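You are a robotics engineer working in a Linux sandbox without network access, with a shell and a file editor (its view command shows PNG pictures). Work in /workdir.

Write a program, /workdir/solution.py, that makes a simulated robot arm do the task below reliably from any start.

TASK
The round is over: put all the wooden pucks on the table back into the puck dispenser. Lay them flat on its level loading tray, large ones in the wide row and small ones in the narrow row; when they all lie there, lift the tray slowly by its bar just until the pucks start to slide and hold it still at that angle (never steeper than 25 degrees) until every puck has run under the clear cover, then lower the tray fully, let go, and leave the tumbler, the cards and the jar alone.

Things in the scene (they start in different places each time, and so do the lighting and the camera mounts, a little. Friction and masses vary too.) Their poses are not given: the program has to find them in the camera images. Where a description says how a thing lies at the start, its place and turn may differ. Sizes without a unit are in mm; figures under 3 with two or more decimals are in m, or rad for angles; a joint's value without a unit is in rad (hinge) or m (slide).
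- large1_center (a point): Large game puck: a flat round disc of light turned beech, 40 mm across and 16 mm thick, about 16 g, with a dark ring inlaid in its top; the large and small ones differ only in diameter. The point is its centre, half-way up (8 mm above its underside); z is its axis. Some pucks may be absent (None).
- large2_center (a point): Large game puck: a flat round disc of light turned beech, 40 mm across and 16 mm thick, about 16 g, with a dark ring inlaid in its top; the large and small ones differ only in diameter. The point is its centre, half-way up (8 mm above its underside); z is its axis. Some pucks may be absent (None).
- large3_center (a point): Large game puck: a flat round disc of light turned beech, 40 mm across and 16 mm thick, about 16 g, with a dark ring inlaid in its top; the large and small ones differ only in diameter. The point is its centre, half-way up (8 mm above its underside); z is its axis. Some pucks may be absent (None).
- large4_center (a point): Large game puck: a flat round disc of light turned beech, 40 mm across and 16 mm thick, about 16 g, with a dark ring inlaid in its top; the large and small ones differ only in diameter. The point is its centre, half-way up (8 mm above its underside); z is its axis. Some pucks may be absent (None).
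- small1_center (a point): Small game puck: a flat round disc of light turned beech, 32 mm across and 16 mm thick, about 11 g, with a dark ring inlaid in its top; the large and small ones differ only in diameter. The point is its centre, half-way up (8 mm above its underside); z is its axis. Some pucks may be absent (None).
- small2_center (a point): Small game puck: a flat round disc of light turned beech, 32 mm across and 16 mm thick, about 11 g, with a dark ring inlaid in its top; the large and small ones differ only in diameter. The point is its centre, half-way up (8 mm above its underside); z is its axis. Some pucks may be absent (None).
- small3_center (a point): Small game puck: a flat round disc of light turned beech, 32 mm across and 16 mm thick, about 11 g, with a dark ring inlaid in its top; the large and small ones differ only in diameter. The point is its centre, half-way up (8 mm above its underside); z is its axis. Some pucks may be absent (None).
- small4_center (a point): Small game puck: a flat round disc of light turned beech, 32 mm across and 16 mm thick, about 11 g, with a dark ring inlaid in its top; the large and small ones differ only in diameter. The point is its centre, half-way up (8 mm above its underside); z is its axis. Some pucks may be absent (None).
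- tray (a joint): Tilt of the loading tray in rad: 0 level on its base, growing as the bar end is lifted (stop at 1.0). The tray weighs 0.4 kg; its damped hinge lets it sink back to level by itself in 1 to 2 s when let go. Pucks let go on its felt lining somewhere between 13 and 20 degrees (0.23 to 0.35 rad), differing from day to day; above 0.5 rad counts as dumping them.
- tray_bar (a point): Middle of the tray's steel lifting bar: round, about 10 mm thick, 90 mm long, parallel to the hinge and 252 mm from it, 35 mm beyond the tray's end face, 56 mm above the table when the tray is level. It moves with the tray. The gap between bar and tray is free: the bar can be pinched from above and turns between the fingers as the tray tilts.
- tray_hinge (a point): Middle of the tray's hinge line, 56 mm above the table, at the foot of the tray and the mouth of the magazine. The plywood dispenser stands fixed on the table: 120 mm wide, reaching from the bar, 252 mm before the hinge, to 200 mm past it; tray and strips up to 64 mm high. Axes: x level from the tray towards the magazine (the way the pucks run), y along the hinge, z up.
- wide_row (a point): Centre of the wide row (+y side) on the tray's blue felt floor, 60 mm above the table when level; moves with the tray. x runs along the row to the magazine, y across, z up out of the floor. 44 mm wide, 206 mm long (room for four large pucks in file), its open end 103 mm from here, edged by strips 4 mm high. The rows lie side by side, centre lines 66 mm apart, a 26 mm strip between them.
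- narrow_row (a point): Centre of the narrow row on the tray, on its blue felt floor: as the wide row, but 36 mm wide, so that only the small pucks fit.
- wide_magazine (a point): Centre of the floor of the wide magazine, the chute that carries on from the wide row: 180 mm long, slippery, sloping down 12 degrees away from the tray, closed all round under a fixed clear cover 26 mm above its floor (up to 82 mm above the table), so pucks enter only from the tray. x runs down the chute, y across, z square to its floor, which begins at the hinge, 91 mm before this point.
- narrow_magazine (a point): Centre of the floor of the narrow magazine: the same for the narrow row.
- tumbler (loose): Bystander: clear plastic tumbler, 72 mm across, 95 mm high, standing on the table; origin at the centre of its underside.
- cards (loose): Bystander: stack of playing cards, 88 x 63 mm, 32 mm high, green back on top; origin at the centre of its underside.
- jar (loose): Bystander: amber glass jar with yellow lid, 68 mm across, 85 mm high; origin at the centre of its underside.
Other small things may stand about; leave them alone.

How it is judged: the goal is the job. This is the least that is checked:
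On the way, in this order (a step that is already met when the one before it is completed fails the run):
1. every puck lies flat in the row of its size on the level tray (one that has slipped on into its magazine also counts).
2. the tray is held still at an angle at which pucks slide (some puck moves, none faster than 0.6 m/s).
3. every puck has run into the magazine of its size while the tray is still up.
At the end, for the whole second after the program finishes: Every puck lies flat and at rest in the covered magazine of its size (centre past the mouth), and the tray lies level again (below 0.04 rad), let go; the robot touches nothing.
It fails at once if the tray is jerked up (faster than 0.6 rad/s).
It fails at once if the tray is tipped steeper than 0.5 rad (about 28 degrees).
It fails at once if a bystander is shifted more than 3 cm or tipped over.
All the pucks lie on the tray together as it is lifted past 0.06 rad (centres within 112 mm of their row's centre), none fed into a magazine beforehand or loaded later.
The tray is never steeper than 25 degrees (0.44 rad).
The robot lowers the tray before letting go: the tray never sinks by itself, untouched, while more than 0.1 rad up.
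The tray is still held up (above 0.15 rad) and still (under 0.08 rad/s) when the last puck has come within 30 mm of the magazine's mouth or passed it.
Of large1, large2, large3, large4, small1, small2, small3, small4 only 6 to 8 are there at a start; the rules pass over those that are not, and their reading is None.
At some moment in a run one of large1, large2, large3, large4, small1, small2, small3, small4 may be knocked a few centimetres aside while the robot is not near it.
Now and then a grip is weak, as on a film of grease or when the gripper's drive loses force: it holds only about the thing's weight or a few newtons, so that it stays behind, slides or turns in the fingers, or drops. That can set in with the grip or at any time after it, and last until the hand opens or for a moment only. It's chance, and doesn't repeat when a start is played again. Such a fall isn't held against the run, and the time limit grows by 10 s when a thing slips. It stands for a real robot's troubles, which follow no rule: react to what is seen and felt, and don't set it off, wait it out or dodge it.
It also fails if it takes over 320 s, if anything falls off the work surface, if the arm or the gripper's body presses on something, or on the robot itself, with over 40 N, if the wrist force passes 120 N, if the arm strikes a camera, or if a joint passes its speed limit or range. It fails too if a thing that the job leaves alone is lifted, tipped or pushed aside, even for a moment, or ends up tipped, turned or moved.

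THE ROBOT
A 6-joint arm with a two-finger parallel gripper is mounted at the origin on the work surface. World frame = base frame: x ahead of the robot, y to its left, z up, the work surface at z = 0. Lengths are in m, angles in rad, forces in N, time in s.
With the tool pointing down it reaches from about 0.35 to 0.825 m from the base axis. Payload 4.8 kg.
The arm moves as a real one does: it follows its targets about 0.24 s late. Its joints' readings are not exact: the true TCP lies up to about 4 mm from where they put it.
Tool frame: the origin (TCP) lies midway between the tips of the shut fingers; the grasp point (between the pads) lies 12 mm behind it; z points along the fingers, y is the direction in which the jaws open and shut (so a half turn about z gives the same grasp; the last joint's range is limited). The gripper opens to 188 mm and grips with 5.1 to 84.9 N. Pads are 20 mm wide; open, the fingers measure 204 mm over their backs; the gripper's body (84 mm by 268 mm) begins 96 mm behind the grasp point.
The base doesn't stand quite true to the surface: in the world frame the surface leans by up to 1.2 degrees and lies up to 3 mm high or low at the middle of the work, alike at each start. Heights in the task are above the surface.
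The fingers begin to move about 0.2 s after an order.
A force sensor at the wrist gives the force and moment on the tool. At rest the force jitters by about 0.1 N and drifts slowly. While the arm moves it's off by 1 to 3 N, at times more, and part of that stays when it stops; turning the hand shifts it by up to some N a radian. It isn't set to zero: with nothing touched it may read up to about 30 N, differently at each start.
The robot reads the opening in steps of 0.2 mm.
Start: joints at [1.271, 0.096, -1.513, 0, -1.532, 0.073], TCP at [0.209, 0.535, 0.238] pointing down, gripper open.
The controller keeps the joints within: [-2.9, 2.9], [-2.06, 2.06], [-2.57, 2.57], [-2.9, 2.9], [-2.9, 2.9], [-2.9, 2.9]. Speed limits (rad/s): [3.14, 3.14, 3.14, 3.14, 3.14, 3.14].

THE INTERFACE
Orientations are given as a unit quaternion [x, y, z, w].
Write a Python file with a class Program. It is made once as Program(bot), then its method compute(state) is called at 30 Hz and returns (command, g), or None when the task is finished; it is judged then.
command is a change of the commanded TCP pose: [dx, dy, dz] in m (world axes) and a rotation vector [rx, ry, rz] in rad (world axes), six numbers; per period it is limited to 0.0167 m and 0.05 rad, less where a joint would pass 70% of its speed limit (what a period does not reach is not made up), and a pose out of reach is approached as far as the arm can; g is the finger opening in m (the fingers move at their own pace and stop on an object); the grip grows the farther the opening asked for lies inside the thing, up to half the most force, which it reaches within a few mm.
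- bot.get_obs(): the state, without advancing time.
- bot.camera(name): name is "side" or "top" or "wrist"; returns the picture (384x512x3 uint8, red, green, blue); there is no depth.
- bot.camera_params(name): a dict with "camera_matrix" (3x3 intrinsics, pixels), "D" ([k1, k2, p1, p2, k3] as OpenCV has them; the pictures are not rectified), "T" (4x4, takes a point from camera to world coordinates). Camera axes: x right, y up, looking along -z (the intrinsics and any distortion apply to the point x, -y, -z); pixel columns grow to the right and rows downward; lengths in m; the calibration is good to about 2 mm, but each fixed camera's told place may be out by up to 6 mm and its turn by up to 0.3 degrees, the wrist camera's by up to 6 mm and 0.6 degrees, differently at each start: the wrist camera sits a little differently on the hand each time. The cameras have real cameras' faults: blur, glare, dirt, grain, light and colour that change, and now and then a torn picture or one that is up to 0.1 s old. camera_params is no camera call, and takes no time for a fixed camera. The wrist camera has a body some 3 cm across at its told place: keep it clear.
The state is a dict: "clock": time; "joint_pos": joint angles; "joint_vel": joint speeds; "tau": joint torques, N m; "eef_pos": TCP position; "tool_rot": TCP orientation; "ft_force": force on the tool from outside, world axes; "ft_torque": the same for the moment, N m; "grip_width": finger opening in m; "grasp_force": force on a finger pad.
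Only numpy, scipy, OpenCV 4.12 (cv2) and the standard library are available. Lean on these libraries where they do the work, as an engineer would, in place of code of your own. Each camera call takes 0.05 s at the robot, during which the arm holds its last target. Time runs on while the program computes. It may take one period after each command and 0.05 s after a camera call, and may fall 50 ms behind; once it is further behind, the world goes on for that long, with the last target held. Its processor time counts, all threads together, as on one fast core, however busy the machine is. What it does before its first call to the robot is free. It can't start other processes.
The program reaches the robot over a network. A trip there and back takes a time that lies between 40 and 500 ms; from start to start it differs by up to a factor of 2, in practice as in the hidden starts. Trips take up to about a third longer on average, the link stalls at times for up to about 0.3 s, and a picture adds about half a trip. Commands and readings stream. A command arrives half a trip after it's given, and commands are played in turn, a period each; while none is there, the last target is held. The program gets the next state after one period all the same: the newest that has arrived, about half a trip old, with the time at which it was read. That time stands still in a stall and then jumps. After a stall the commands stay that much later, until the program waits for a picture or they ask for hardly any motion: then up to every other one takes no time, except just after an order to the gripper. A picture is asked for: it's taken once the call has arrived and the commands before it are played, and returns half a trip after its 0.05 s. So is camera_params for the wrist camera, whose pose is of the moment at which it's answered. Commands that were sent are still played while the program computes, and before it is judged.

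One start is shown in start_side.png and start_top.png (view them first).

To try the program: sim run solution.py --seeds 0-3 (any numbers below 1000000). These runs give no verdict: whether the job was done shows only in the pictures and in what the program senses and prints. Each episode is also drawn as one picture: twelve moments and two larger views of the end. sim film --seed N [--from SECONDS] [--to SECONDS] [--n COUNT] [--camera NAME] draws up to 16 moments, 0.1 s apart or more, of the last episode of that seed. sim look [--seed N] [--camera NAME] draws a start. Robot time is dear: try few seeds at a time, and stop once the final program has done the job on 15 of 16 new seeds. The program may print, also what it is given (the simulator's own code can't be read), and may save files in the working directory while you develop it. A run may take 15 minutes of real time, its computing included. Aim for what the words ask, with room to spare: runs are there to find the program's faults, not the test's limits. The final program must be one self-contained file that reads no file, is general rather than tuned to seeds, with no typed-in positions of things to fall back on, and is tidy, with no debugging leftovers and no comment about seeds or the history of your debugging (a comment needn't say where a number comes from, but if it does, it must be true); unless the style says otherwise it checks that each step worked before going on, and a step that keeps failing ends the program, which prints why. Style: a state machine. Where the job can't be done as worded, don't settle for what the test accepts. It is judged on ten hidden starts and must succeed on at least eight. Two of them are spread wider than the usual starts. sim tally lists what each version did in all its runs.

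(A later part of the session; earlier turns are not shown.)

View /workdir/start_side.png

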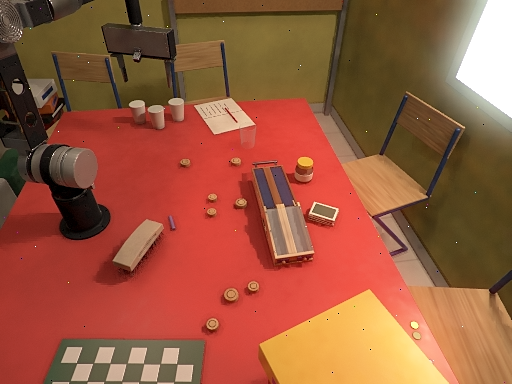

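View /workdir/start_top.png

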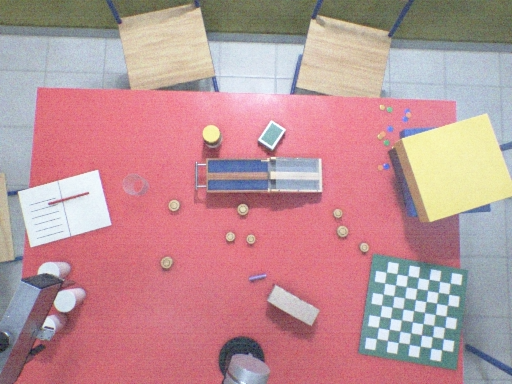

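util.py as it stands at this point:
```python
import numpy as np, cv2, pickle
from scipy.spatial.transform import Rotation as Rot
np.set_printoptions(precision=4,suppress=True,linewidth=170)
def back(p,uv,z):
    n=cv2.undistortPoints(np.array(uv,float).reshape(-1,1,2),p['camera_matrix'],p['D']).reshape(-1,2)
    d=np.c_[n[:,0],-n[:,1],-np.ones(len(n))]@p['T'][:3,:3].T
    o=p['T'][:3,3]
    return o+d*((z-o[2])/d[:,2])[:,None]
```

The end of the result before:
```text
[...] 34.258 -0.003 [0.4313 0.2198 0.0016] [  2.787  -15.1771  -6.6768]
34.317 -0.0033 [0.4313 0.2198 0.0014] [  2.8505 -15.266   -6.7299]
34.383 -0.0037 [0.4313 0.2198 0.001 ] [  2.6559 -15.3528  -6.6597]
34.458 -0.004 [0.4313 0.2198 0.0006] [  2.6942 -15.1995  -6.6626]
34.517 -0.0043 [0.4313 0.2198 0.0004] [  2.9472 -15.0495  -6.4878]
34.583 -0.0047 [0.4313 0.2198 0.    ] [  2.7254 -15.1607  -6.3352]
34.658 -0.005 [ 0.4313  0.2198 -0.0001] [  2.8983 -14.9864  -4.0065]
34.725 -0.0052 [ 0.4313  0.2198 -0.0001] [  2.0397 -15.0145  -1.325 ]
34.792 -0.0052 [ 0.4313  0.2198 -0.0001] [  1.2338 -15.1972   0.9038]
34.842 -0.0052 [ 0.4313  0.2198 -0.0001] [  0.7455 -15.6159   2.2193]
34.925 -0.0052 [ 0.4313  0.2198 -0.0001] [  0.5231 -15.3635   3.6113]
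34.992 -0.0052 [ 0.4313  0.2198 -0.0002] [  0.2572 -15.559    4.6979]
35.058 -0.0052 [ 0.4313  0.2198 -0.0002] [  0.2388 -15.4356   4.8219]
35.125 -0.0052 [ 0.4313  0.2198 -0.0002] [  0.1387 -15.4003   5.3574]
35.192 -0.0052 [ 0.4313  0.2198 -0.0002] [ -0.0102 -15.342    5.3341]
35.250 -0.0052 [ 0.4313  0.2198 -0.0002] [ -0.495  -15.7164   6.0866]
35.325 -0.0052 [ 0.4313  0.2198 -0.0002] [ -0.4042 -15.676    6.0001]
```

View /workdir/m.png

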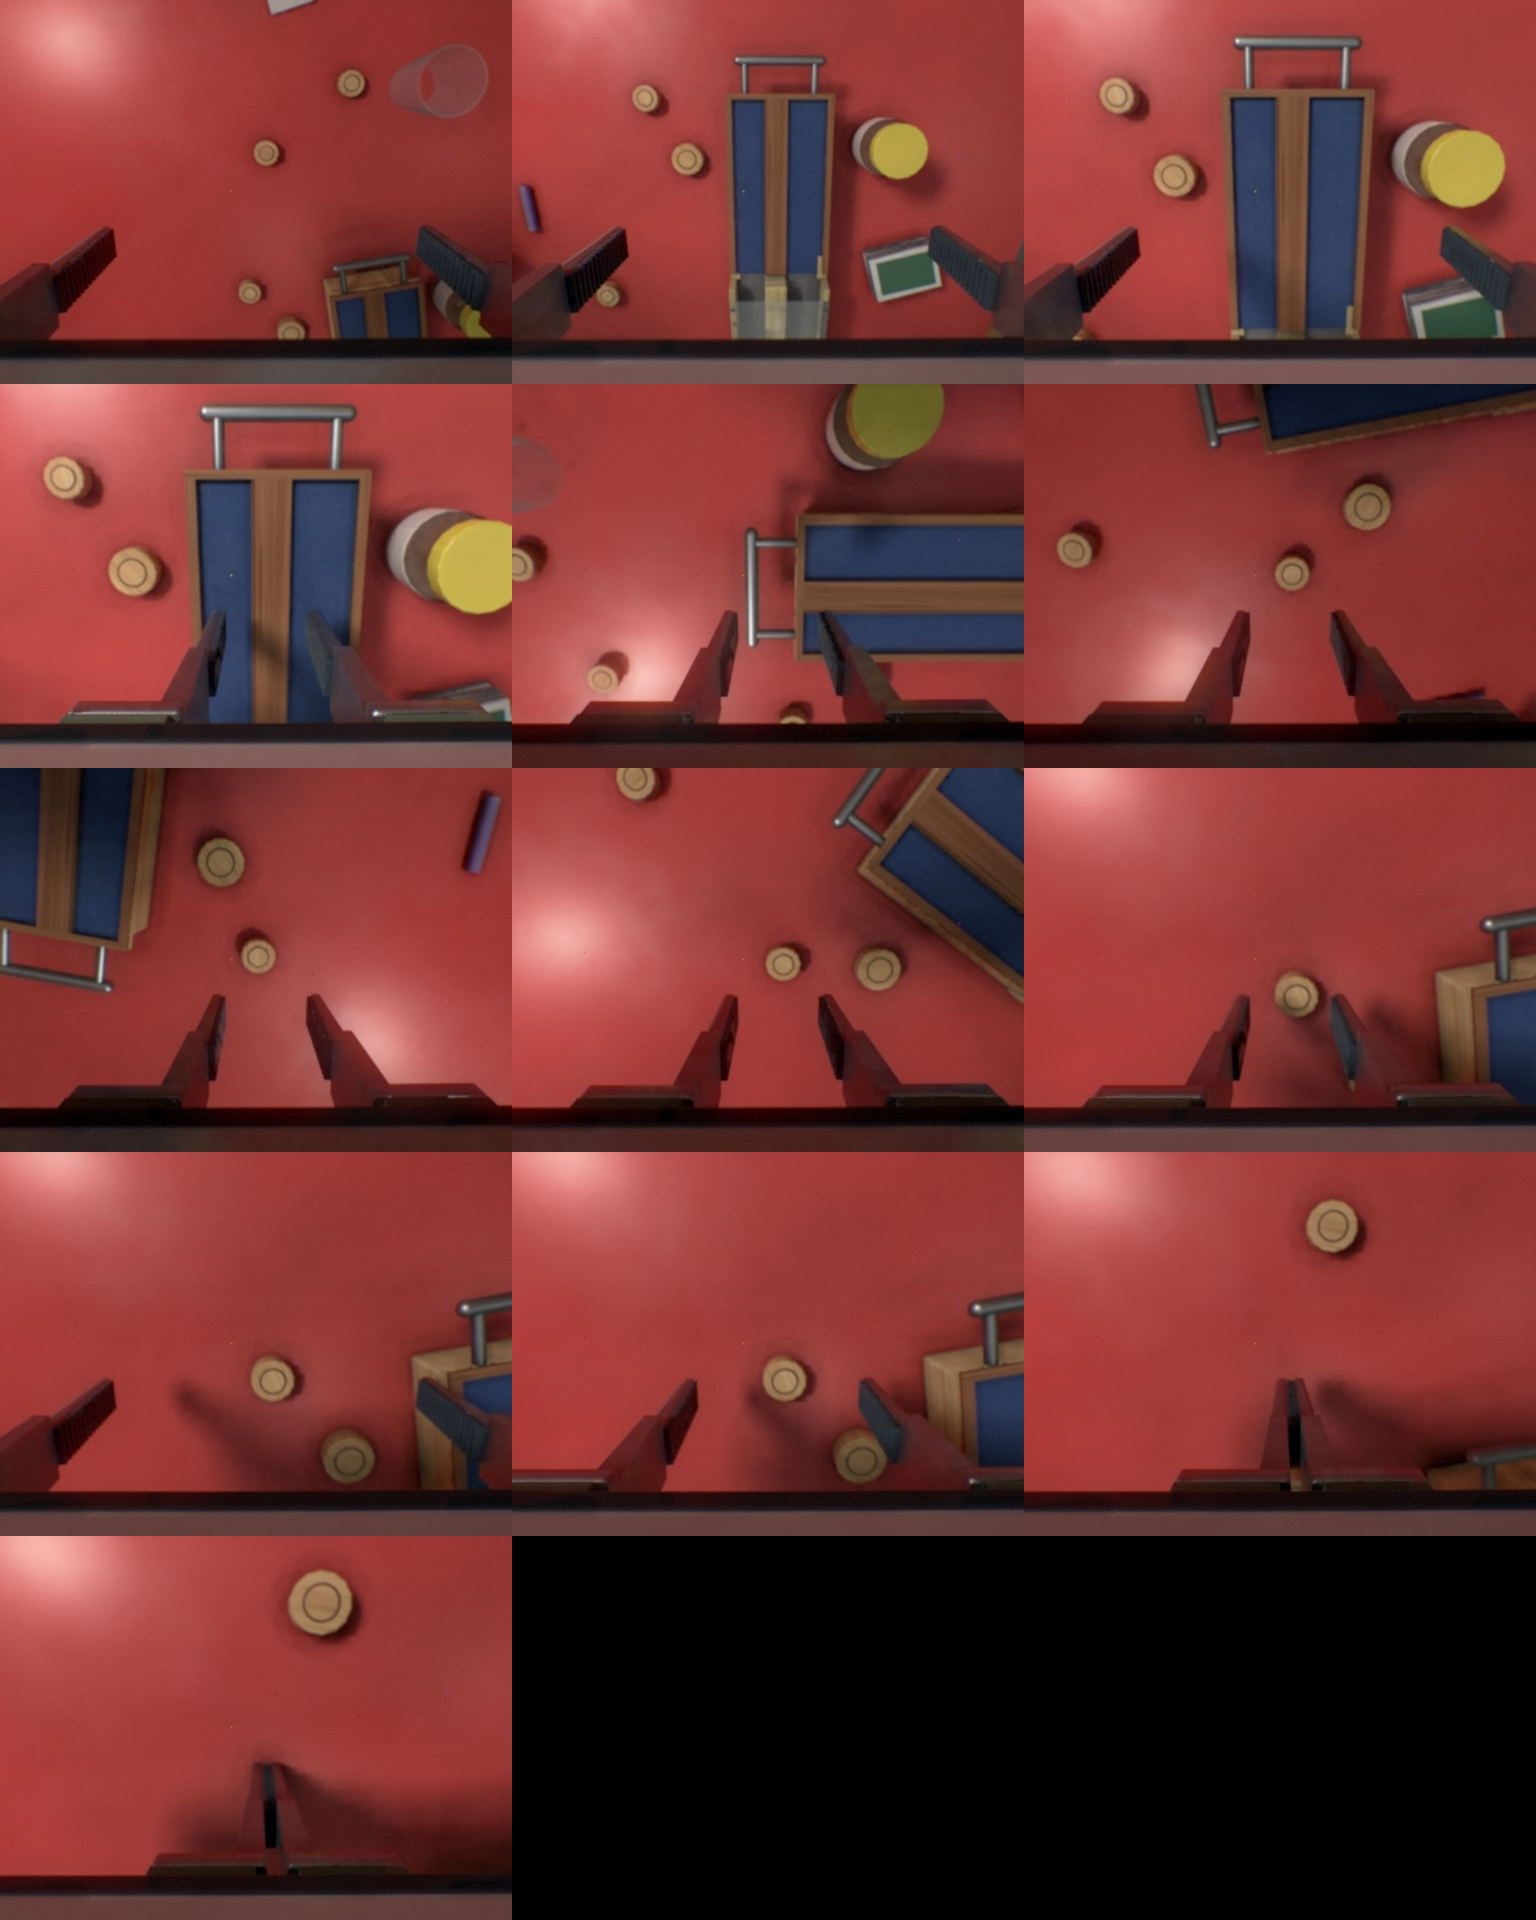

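```bash
cd /workdir; cat >> util.py <<'E'
def proj(p,X):
    T=p['T']; c=(np.asarray(X,float).reshape(-1,3)-T[:3,3])@T[:3,:3]*[1,-1,-1]
    return cv2.projectPoints(c,np.zeros(3),np.zeros(3),p['camera_matrix'],p['D'])[0].reshape(-1,2)
def ortho(im,p,c,yaw,hx,hy,res):
    u,v=np.meshgrid(np.arange(-hx,hx,res),np.arange(hy,-hy,-res))
    X=np.stack([c[0]+u*np.cos(yaw)-v*np.sin(yaw),c[1]+u*np.sin(yaw)+v*np.cos(yaw),c[2]+0*u],-1)
    m=proj(p,X).reshape(u.shape+(2,)).astype('f4')
    return cv2.remap(im,m[...,0],m[...,1],cv2.INTER_CUBIC)
E
python3 -c "
from util import *
S,L=pickle.load(open('d/p1.pkl','rb'))
W={s[0]:s for s in S if s[1]=='wrist'}
o=[ortho(W[k][2],W[k][3],[0.607,0.055,0.064],-np.pi/2+.18,.2,.07,.00025)[...,::-1] for k in ['tray_hi','tray_mid','bar']]
cv2.imwrite('m.png',np.vstack(o))
o=[cv2.resize(W[k][2][200:340,170:370,::-1],None,fx=4,fy=4,interpolation=cv2.INTER_CUBIC) for k in ['tray_lo','puck3','shut']]+[cv2.resize(W['open'][2][200:340,0:200,::-1],None,fx=4,fy=4,interpolation=cv2.INTER_CUBIC)]
cv2.imwrite('m2.png',(255*(np.vstack([np.hstack(o[:2]),np.hstack(o[2:])])/255)**.7).astype('u1'))
"
```

View /workdir/m.png

View /workdir/m2.png

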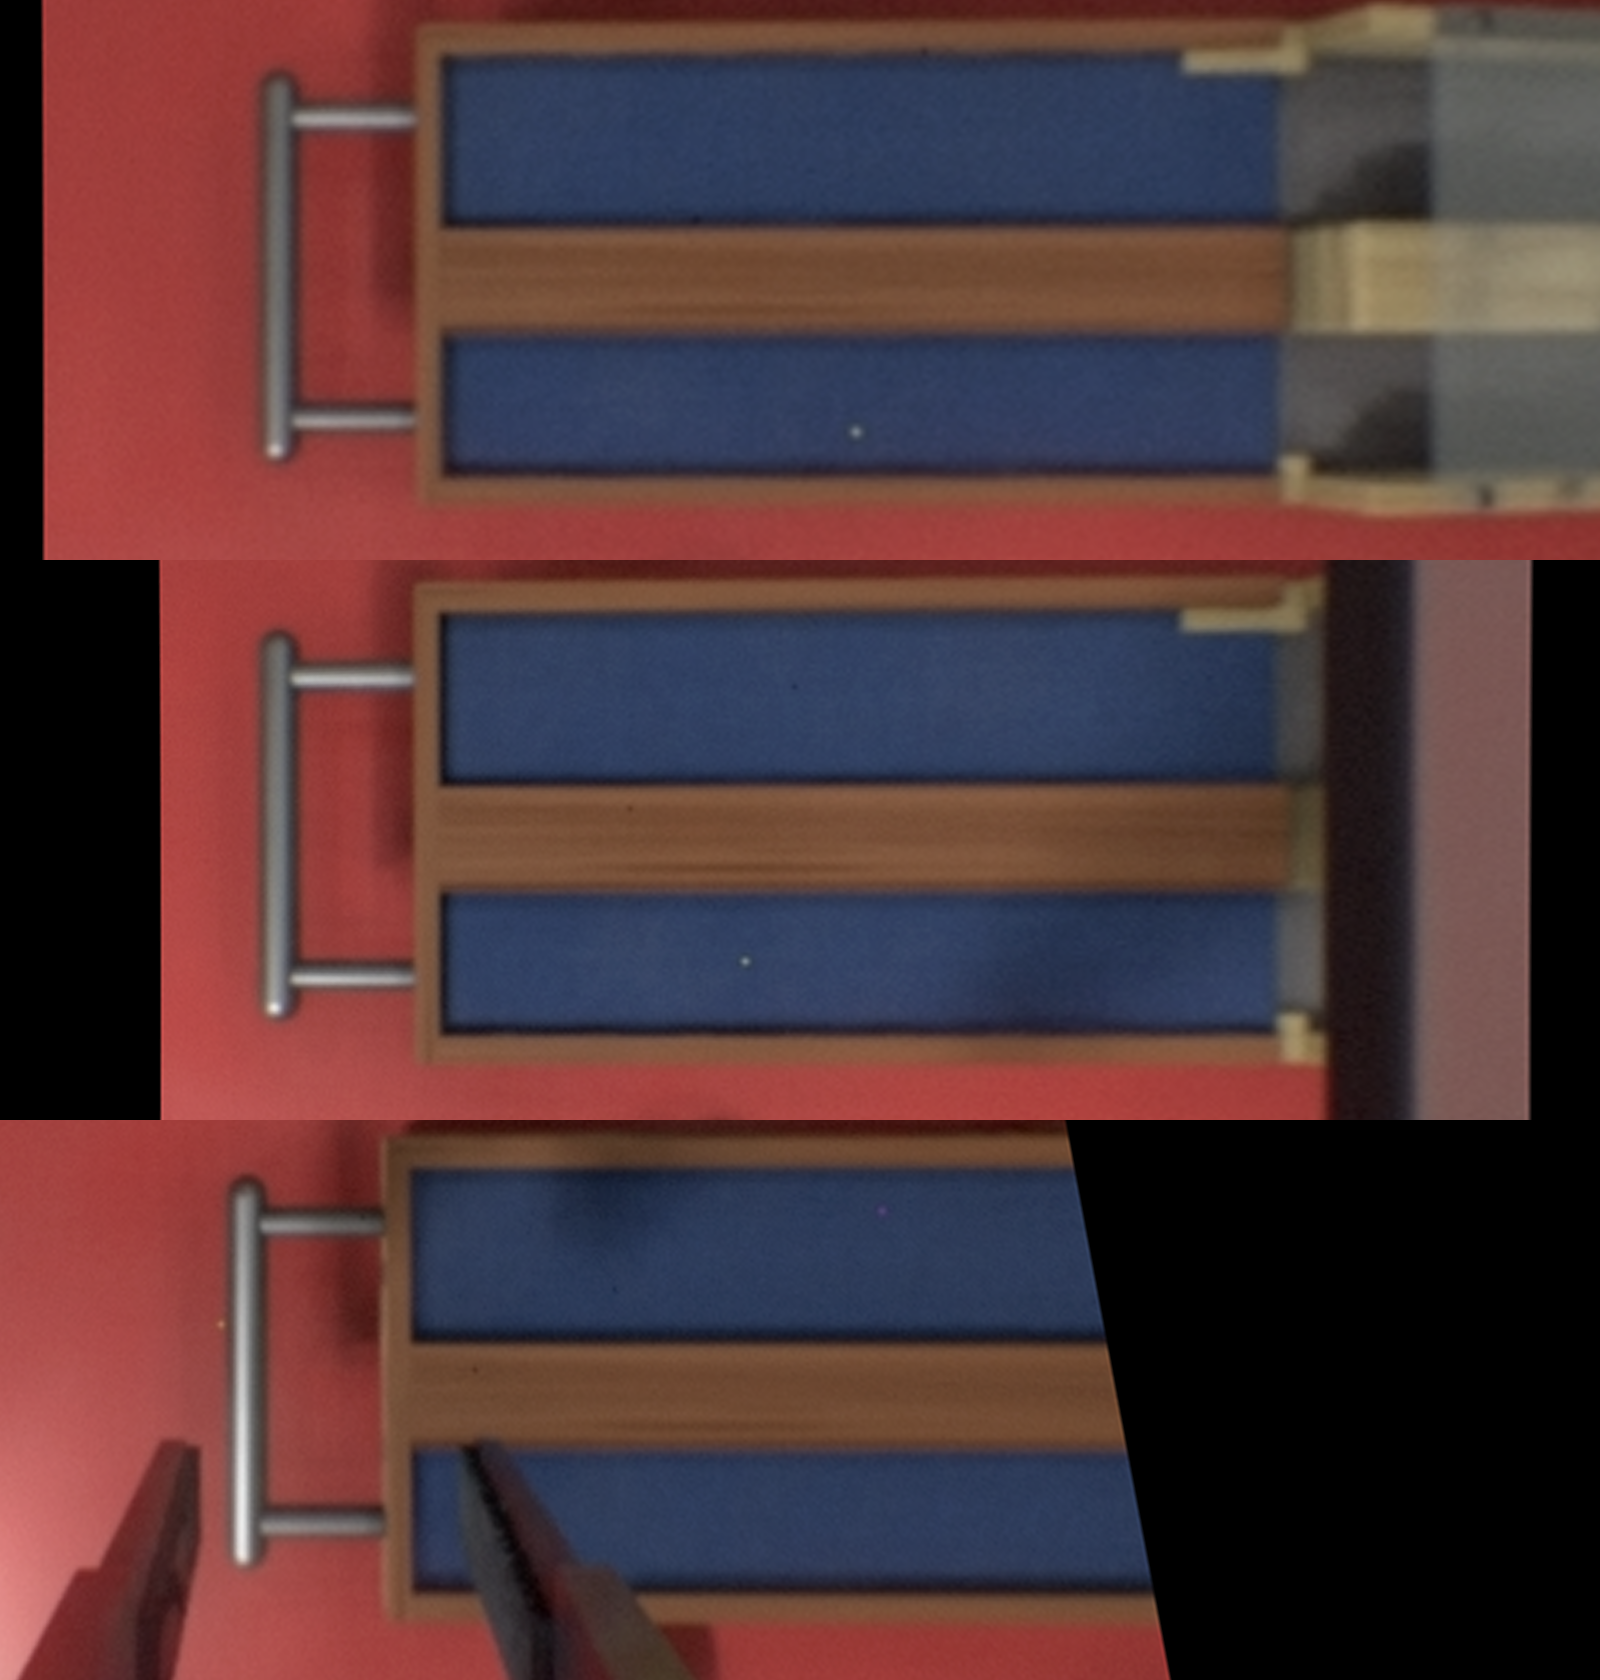

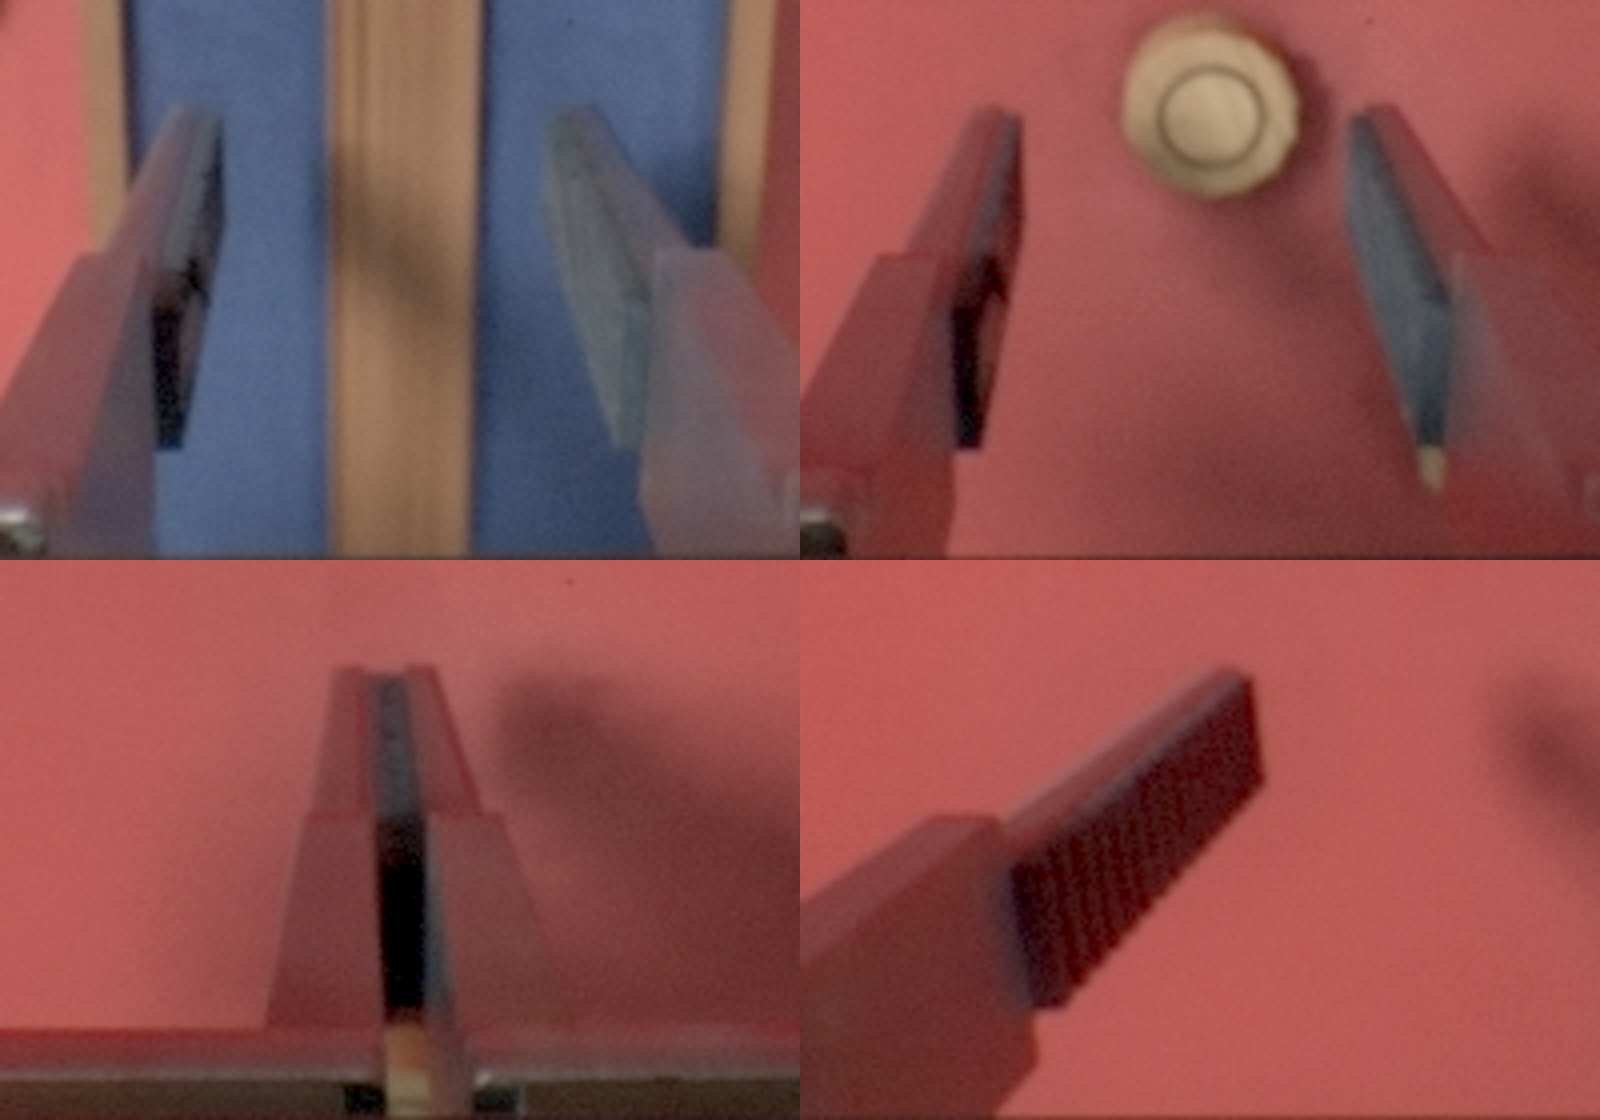

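```bash
cd /workdir; for s in 2 3 4 5 6 7 8 9 10; do sim look --seed $s --camera wrist; done >/dev/null; for s in 7 8 9 10 11 12 13 14 15; do sim look --seed $s --camera top; done > /dev/null; python3 -c "
from util import *
I=[cv2.imread(f'pics/look_{i}.png') for i in range(9,27)]
cv2.imwrite('m.png',np.vstack([np.hstack(I[i:i+3]) for i in (0,3,6)]))
cv2.imwrite('m2.png',np.vstack([np.hstack(I[i:i+3]) for i in (9,12,15)]))
S,L=pickle.load(open('d/p1.pkl','rb'))
for n,c,im,p,st in S:
  if c=='wrist':
    R=Rot.from_quat(st['tool_rot']).as_matrix();T=p['T']
    print(n,1000*R.T@(T[:3,3]-st['eef_pos']),Rot.from_matrix(R.T@T[:3,:3]).as_rotvec())
for st,p,g in L:
  if 5.3<st['clock']<8.2: print('%.3f'%st['clock'],p[2].round(4),st['eef_pos'][2].round(4),abs(st['joint_vel']).max().round(3),st['ft_force'],g,round(st['grip_width'],4))
W={s[0]:s for s in S if s[1]=='wrist'}
cv2.imwrite('m3.png',np.vstack([cv2.resize((255*(W[k][2][200:350,:,::-1]/255)**.6).astype('u1'),None,fx=3,fy=3,interpolation=cv2.INTER_CUBIC) for k in ['shut','tray_lo','half']]))
"
```

View /workdir/m.png

View /workdir/m2.png

View /workdir/m3.png

```text
start [  81.5254   -9.4226 -201.674 ] [2.084  2.0853 0.2696]
a [  81.5286   -9.431  -201.6909] [2.084  2.0853 0.2696]
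tray_hi [  81.5447   -9.4237 -201.6661] [2.084  2.0854 0.2697]
tray_mid [  81.5309   -9.4184 -201.7015] [2.084  2.0853 0.2696]
tray_lo [  81.5368   -9.4191 -201.6771] [2.084  2.0853 0.2696]
bar [  81.5325   -9.4236 -201.6687] [2.084  2.0853 0.2696]
puck0 [  81.5363   -9.4251 -201.6914] [2.084  2.0854 0.2696]
puck1 [  81.5223   -9.4386 -201.683 ] [2.0841 2.0853 0.2697]
puck2 [  81.5377   -9.4168 -201.6888] [2.084  2.0854 0.2696]
puck3 [  81.5342   -9.4261 -201.6882] [2.084  2.0853 0.2696]
open [  81.5303   -9.4303 -201.6724] [2.084  2.0854 0.2697]
half [  81.547    -9.4285 -201.6877] [2.084  2.0853 0.2696]
shut [  81.5322   -9.4197 -201.6911] [2.084  2.0853 0.2696]
touch [  81.5405   -9.4284 -201.6785] [2.084  2.0853 0.2696]
5.367 0.2488 0.2531 0.002 [  3.0118 -14.5789  -6.5289] 0.188 0.188
5.408 0.2453 0.2531 0.004 [  2.8806 -14.8872  -6.8467] 0.188 0.188
5.433 0.2398 0.2531 0.001 [  3.1234 -14.7787  -6.7384] 0.188 0.188
5.475 0.2328 0.2531 0.001 [  2.7309 -14.6453  -6.8469] 0.188 0.188
5.508 0.2245 0.2531 0.001 [  3.019  -14.7395  -6.7092] 0.188 0.188
5.542 0.2152 0.2531 0.002 [  3.1792 -14.5318  -6.4993] 0.188 0.188
5.567 0.2053 0.2531 0.004 [  2.9163 -14.5098  -6.3705] 0.188 0.188
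5.608 0.195 0.2526 0.113 [  2.6036 -14.553   -4.8807] 0.188 0.188
5.642 0.1847 0.2506 0.202 [  3.3664 -14.6482  -4.461 ] 0.188 0.188
5.675 0.1748 0.2466 0.265 [  3.4749 -14.3749  -5.5007] 0.188 0.188
5.700 0.1655 0.2429 0.3 [  2.4223 -15.0917  -6.0566] 0.188 0.188
5.733 0.1572 0.2368 0.338 [  2.5226 -13.7026  -5.8274] 0.188 0.188
5.767 0.1502 0.2299 0.377 [  2.6776 -14.2733  -6.5594] 0.188 0.188
5.808 0.1447 0.2206 0.415 [  2.2313 -15.0317  -6.8171] 0.188 0.188
5.842 0.1412 0.2126 0.44 [  3.3074 -14.7875  -6.3696] 0.188 0.188
5.858 0.14 0.2085 0.443 [  3.2173 -15.0688  -6.4543] 0.188 0.188
5.908 0.14 0.1959 0.443 [  2.0484 -13.6857  -7.9003] 0.188 0.188
5.925 0.14 0.1918 0.433 [  2.1254 -14.1064  -8.5777] 0.188 0.188
5.975 0.14 0.18 0.387 [  1.4823 -15.1452  -8.3099] 0.188 0.188
6.008 0.14 0.173 0.334 [  2.6823 -14.7234  -7.9126] 0.188 0.188
6.042 0.14 0.1671 0.287 [  2.996  -15.4534  -7.7986] 0.188 0.188
6.075 0.14 0.1622 0.248 [  3.2114 -15.5844  -7.2781] 0.188 0.188
6.108 0.14 0.1582 0.205 [  2.6213 -13.91    -8.0875] 0.188 0.188
6.133 0.14 0.1558 0.174 [  3.3251 -14.2676  -8.0809] 0.188 0.188
6.175 0.14 0.1526 0.132 [  2.5085 -14.8614  -7.54  ] 0.188 0.188
6.208 0.14 0.1507 0.105 [  2.6368 -14.4833  -7.1285] 0.188 0.188
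6.233 0.14 0.1495 0.09 [  2.6895 -14.1302  -7.4699] 0.188 0.188
6.275 0.14 0.1479 0.066 [  2.6978 -14.7204  -6.9715] 0.188 0.188
6.300 0.14 0.1472 0.055 [  2.9193 -14.7802  -7.5759] 0.188 0.188
6.333 0.14 0.1464 0.044 [  2.4407 -14.3908  -7.5271] 0.188 0.188
6.375 0.14 0.1456 0.035 [  2.3733 -14.4815  -7.183 ] 0.188 0.188
6.408 0.14 0.1452 0.024 [  2.6599 -14.7148  -6.7926] 0.188 0.188
6.442 0.14 0.1448 0.02 [  2.9455 -14.5492  -7.139 ] 0.188 0.188
6.467 0.14 0.1445 0.015 [  2.84   -14.5914  -7.222 ] 0.188 0.188
6.508 0.14 0.1442 0.011 [  3.2298 -14.9156  -6.9666] 0.188 0.188
6.542 0.14 0.144 0.009 [  2.7864 -14.6288  -7.0484] 0.188 0.188
6.567 0.14 0.1439 0.009 [  3.0473 -14.507   -7.0605] 0.188 0.188
6.808 0.139 0.1433 0.002 [  3.1592 -14.4654  -7.0713] 0.05 0.188
6.850 0.1363 0.1433 0.005 [  3.0535 -14.5985  -6.8696] 0.05 0.188
6.883 0.1322 0.1432 0.003 [  3.0361 -14.4034  -6.9078] 0.05 0.188
6.908 0.127 0.1432 0.004 [  2.9455 -14.7572  -6.8015] 0.05 0.188
6.933 0.1212 0.1432 0.012 [  2.7655 -14.5075  -6.896 ] 0.05 0.188
6.967 0.115 0.143 0.029 [  2.9414 -14.5762  -6.0345] 0.05 0.188
7.017 0.1088 0.142 0.072 [  3.163  -14.8727  -5.9272] 0.05 0.188
7.050 0.103 0.1405 0.108 [  3.5268 -14.9252  -6.3829] 0.05 0.1876
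7.083 0.0978 0.1383 0.14 [  2.7736 -14.7366  -5.4538] 0.05 0.184
7.117 0.0937 0.1353 0.177 [  2.0852 -13.6236  -5.43  ] 0.05 0.1783
7.150 0.091 0.1316 0.204 [  2.6795 -13.562   -6.0315] 0.05 0.1713
7.175 0.09 0.1285 0.222 [  2.2793 -14.258   -6.7387] 0.05 0.1656
7.200 0.09 0.1252 0.235 [  2.215  -14.5157  -7.0437] 0.05 0.1597
7.242 0.09 0.1194 0.235 [  2.7701 -15.3169  -7.8891] 0.05 0.15
7.275 0.09 0.1149 0.223 [  3.2075 -15.7947  -7.9141] 0.05 0.142
7.308 0.09 0.1107 0.204 [  2.3683 -15.279   -7.2972] 0.05 0.134
7.342 0.09 0.107 0.176 [  2.2167 -14.8681  -7.6978] 0.05 0.126
7.383 0.09 0.1034 0.14 [  2.3582 -15.09    -7.572 ] 0.05 0.1158
7.408 0.09 0.1016 0.121 [  2.592  -15.3864  -7.3996] 0.05 0.1097
7.442 0.09 0.0998 0.098 [  2.5076 -14.556   -7.0986] 0.05 0.1017
7.483 0.09 0.098 0.075 [  2.8261 -14.7152  -7.1322] 0.05 0.0916
7.517 0.09 0.0969 0.06 [  2.5679 -14.7721  -6.9231] 0.05 0.0836
7.550 0.09 0.0961 0.048 [  2.6711 -15.0332  -7.1688] 0.05 0.0755
7.575 0.09 0.0957 0.04 [  2.7837 -14.8685  -7.0509] 0.05 0.0694
7.617 0.09 0.095 0.03 [  2.5642 -14.5911  -7.4325] 0.05 0.0595
7.642 0.09 0.0947 0.023 [  2.7828 -14.9699  -6.9921] 0.05 0.0557
7.683 0.09 0.0944 0.016 [  3.0395 -15.2582  -6.793 ] 0.05 0.0523
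7.708 0.09 0.0942 0.015 [  3.1799 -14.6917  -6.8991] 0.05 0.0515
7.750 0.09 0.0939 0.01 [  2.9955 -15.2393  -6.5621] 0.05 0.0506
7.783 0.09 0.0938 0.007 [  2.9644 -15.1251  -6.8366] 0.05 0.0502
7.808 0.09 0.0937 0.007 [  3.1666 -14.6559  -6.8293] 0.05 0.0502
7.850 0.09 0.0936 0.004 [  2.8788 -14.6124  -6.7853] 0.05 0.05
7.883 0.09 0.0935 0.006 [  3.0177 -14.8701  -6.7871] 0.05 0.05
8.133 0.09 0.0932 0.002 [  3.0961 -14.7473  -6.7973] 0.05 0.05
8.175 0.0901 0.0932 0.003 [  3.0469 -14.6672  -6.5701] 0.05 0.05
```

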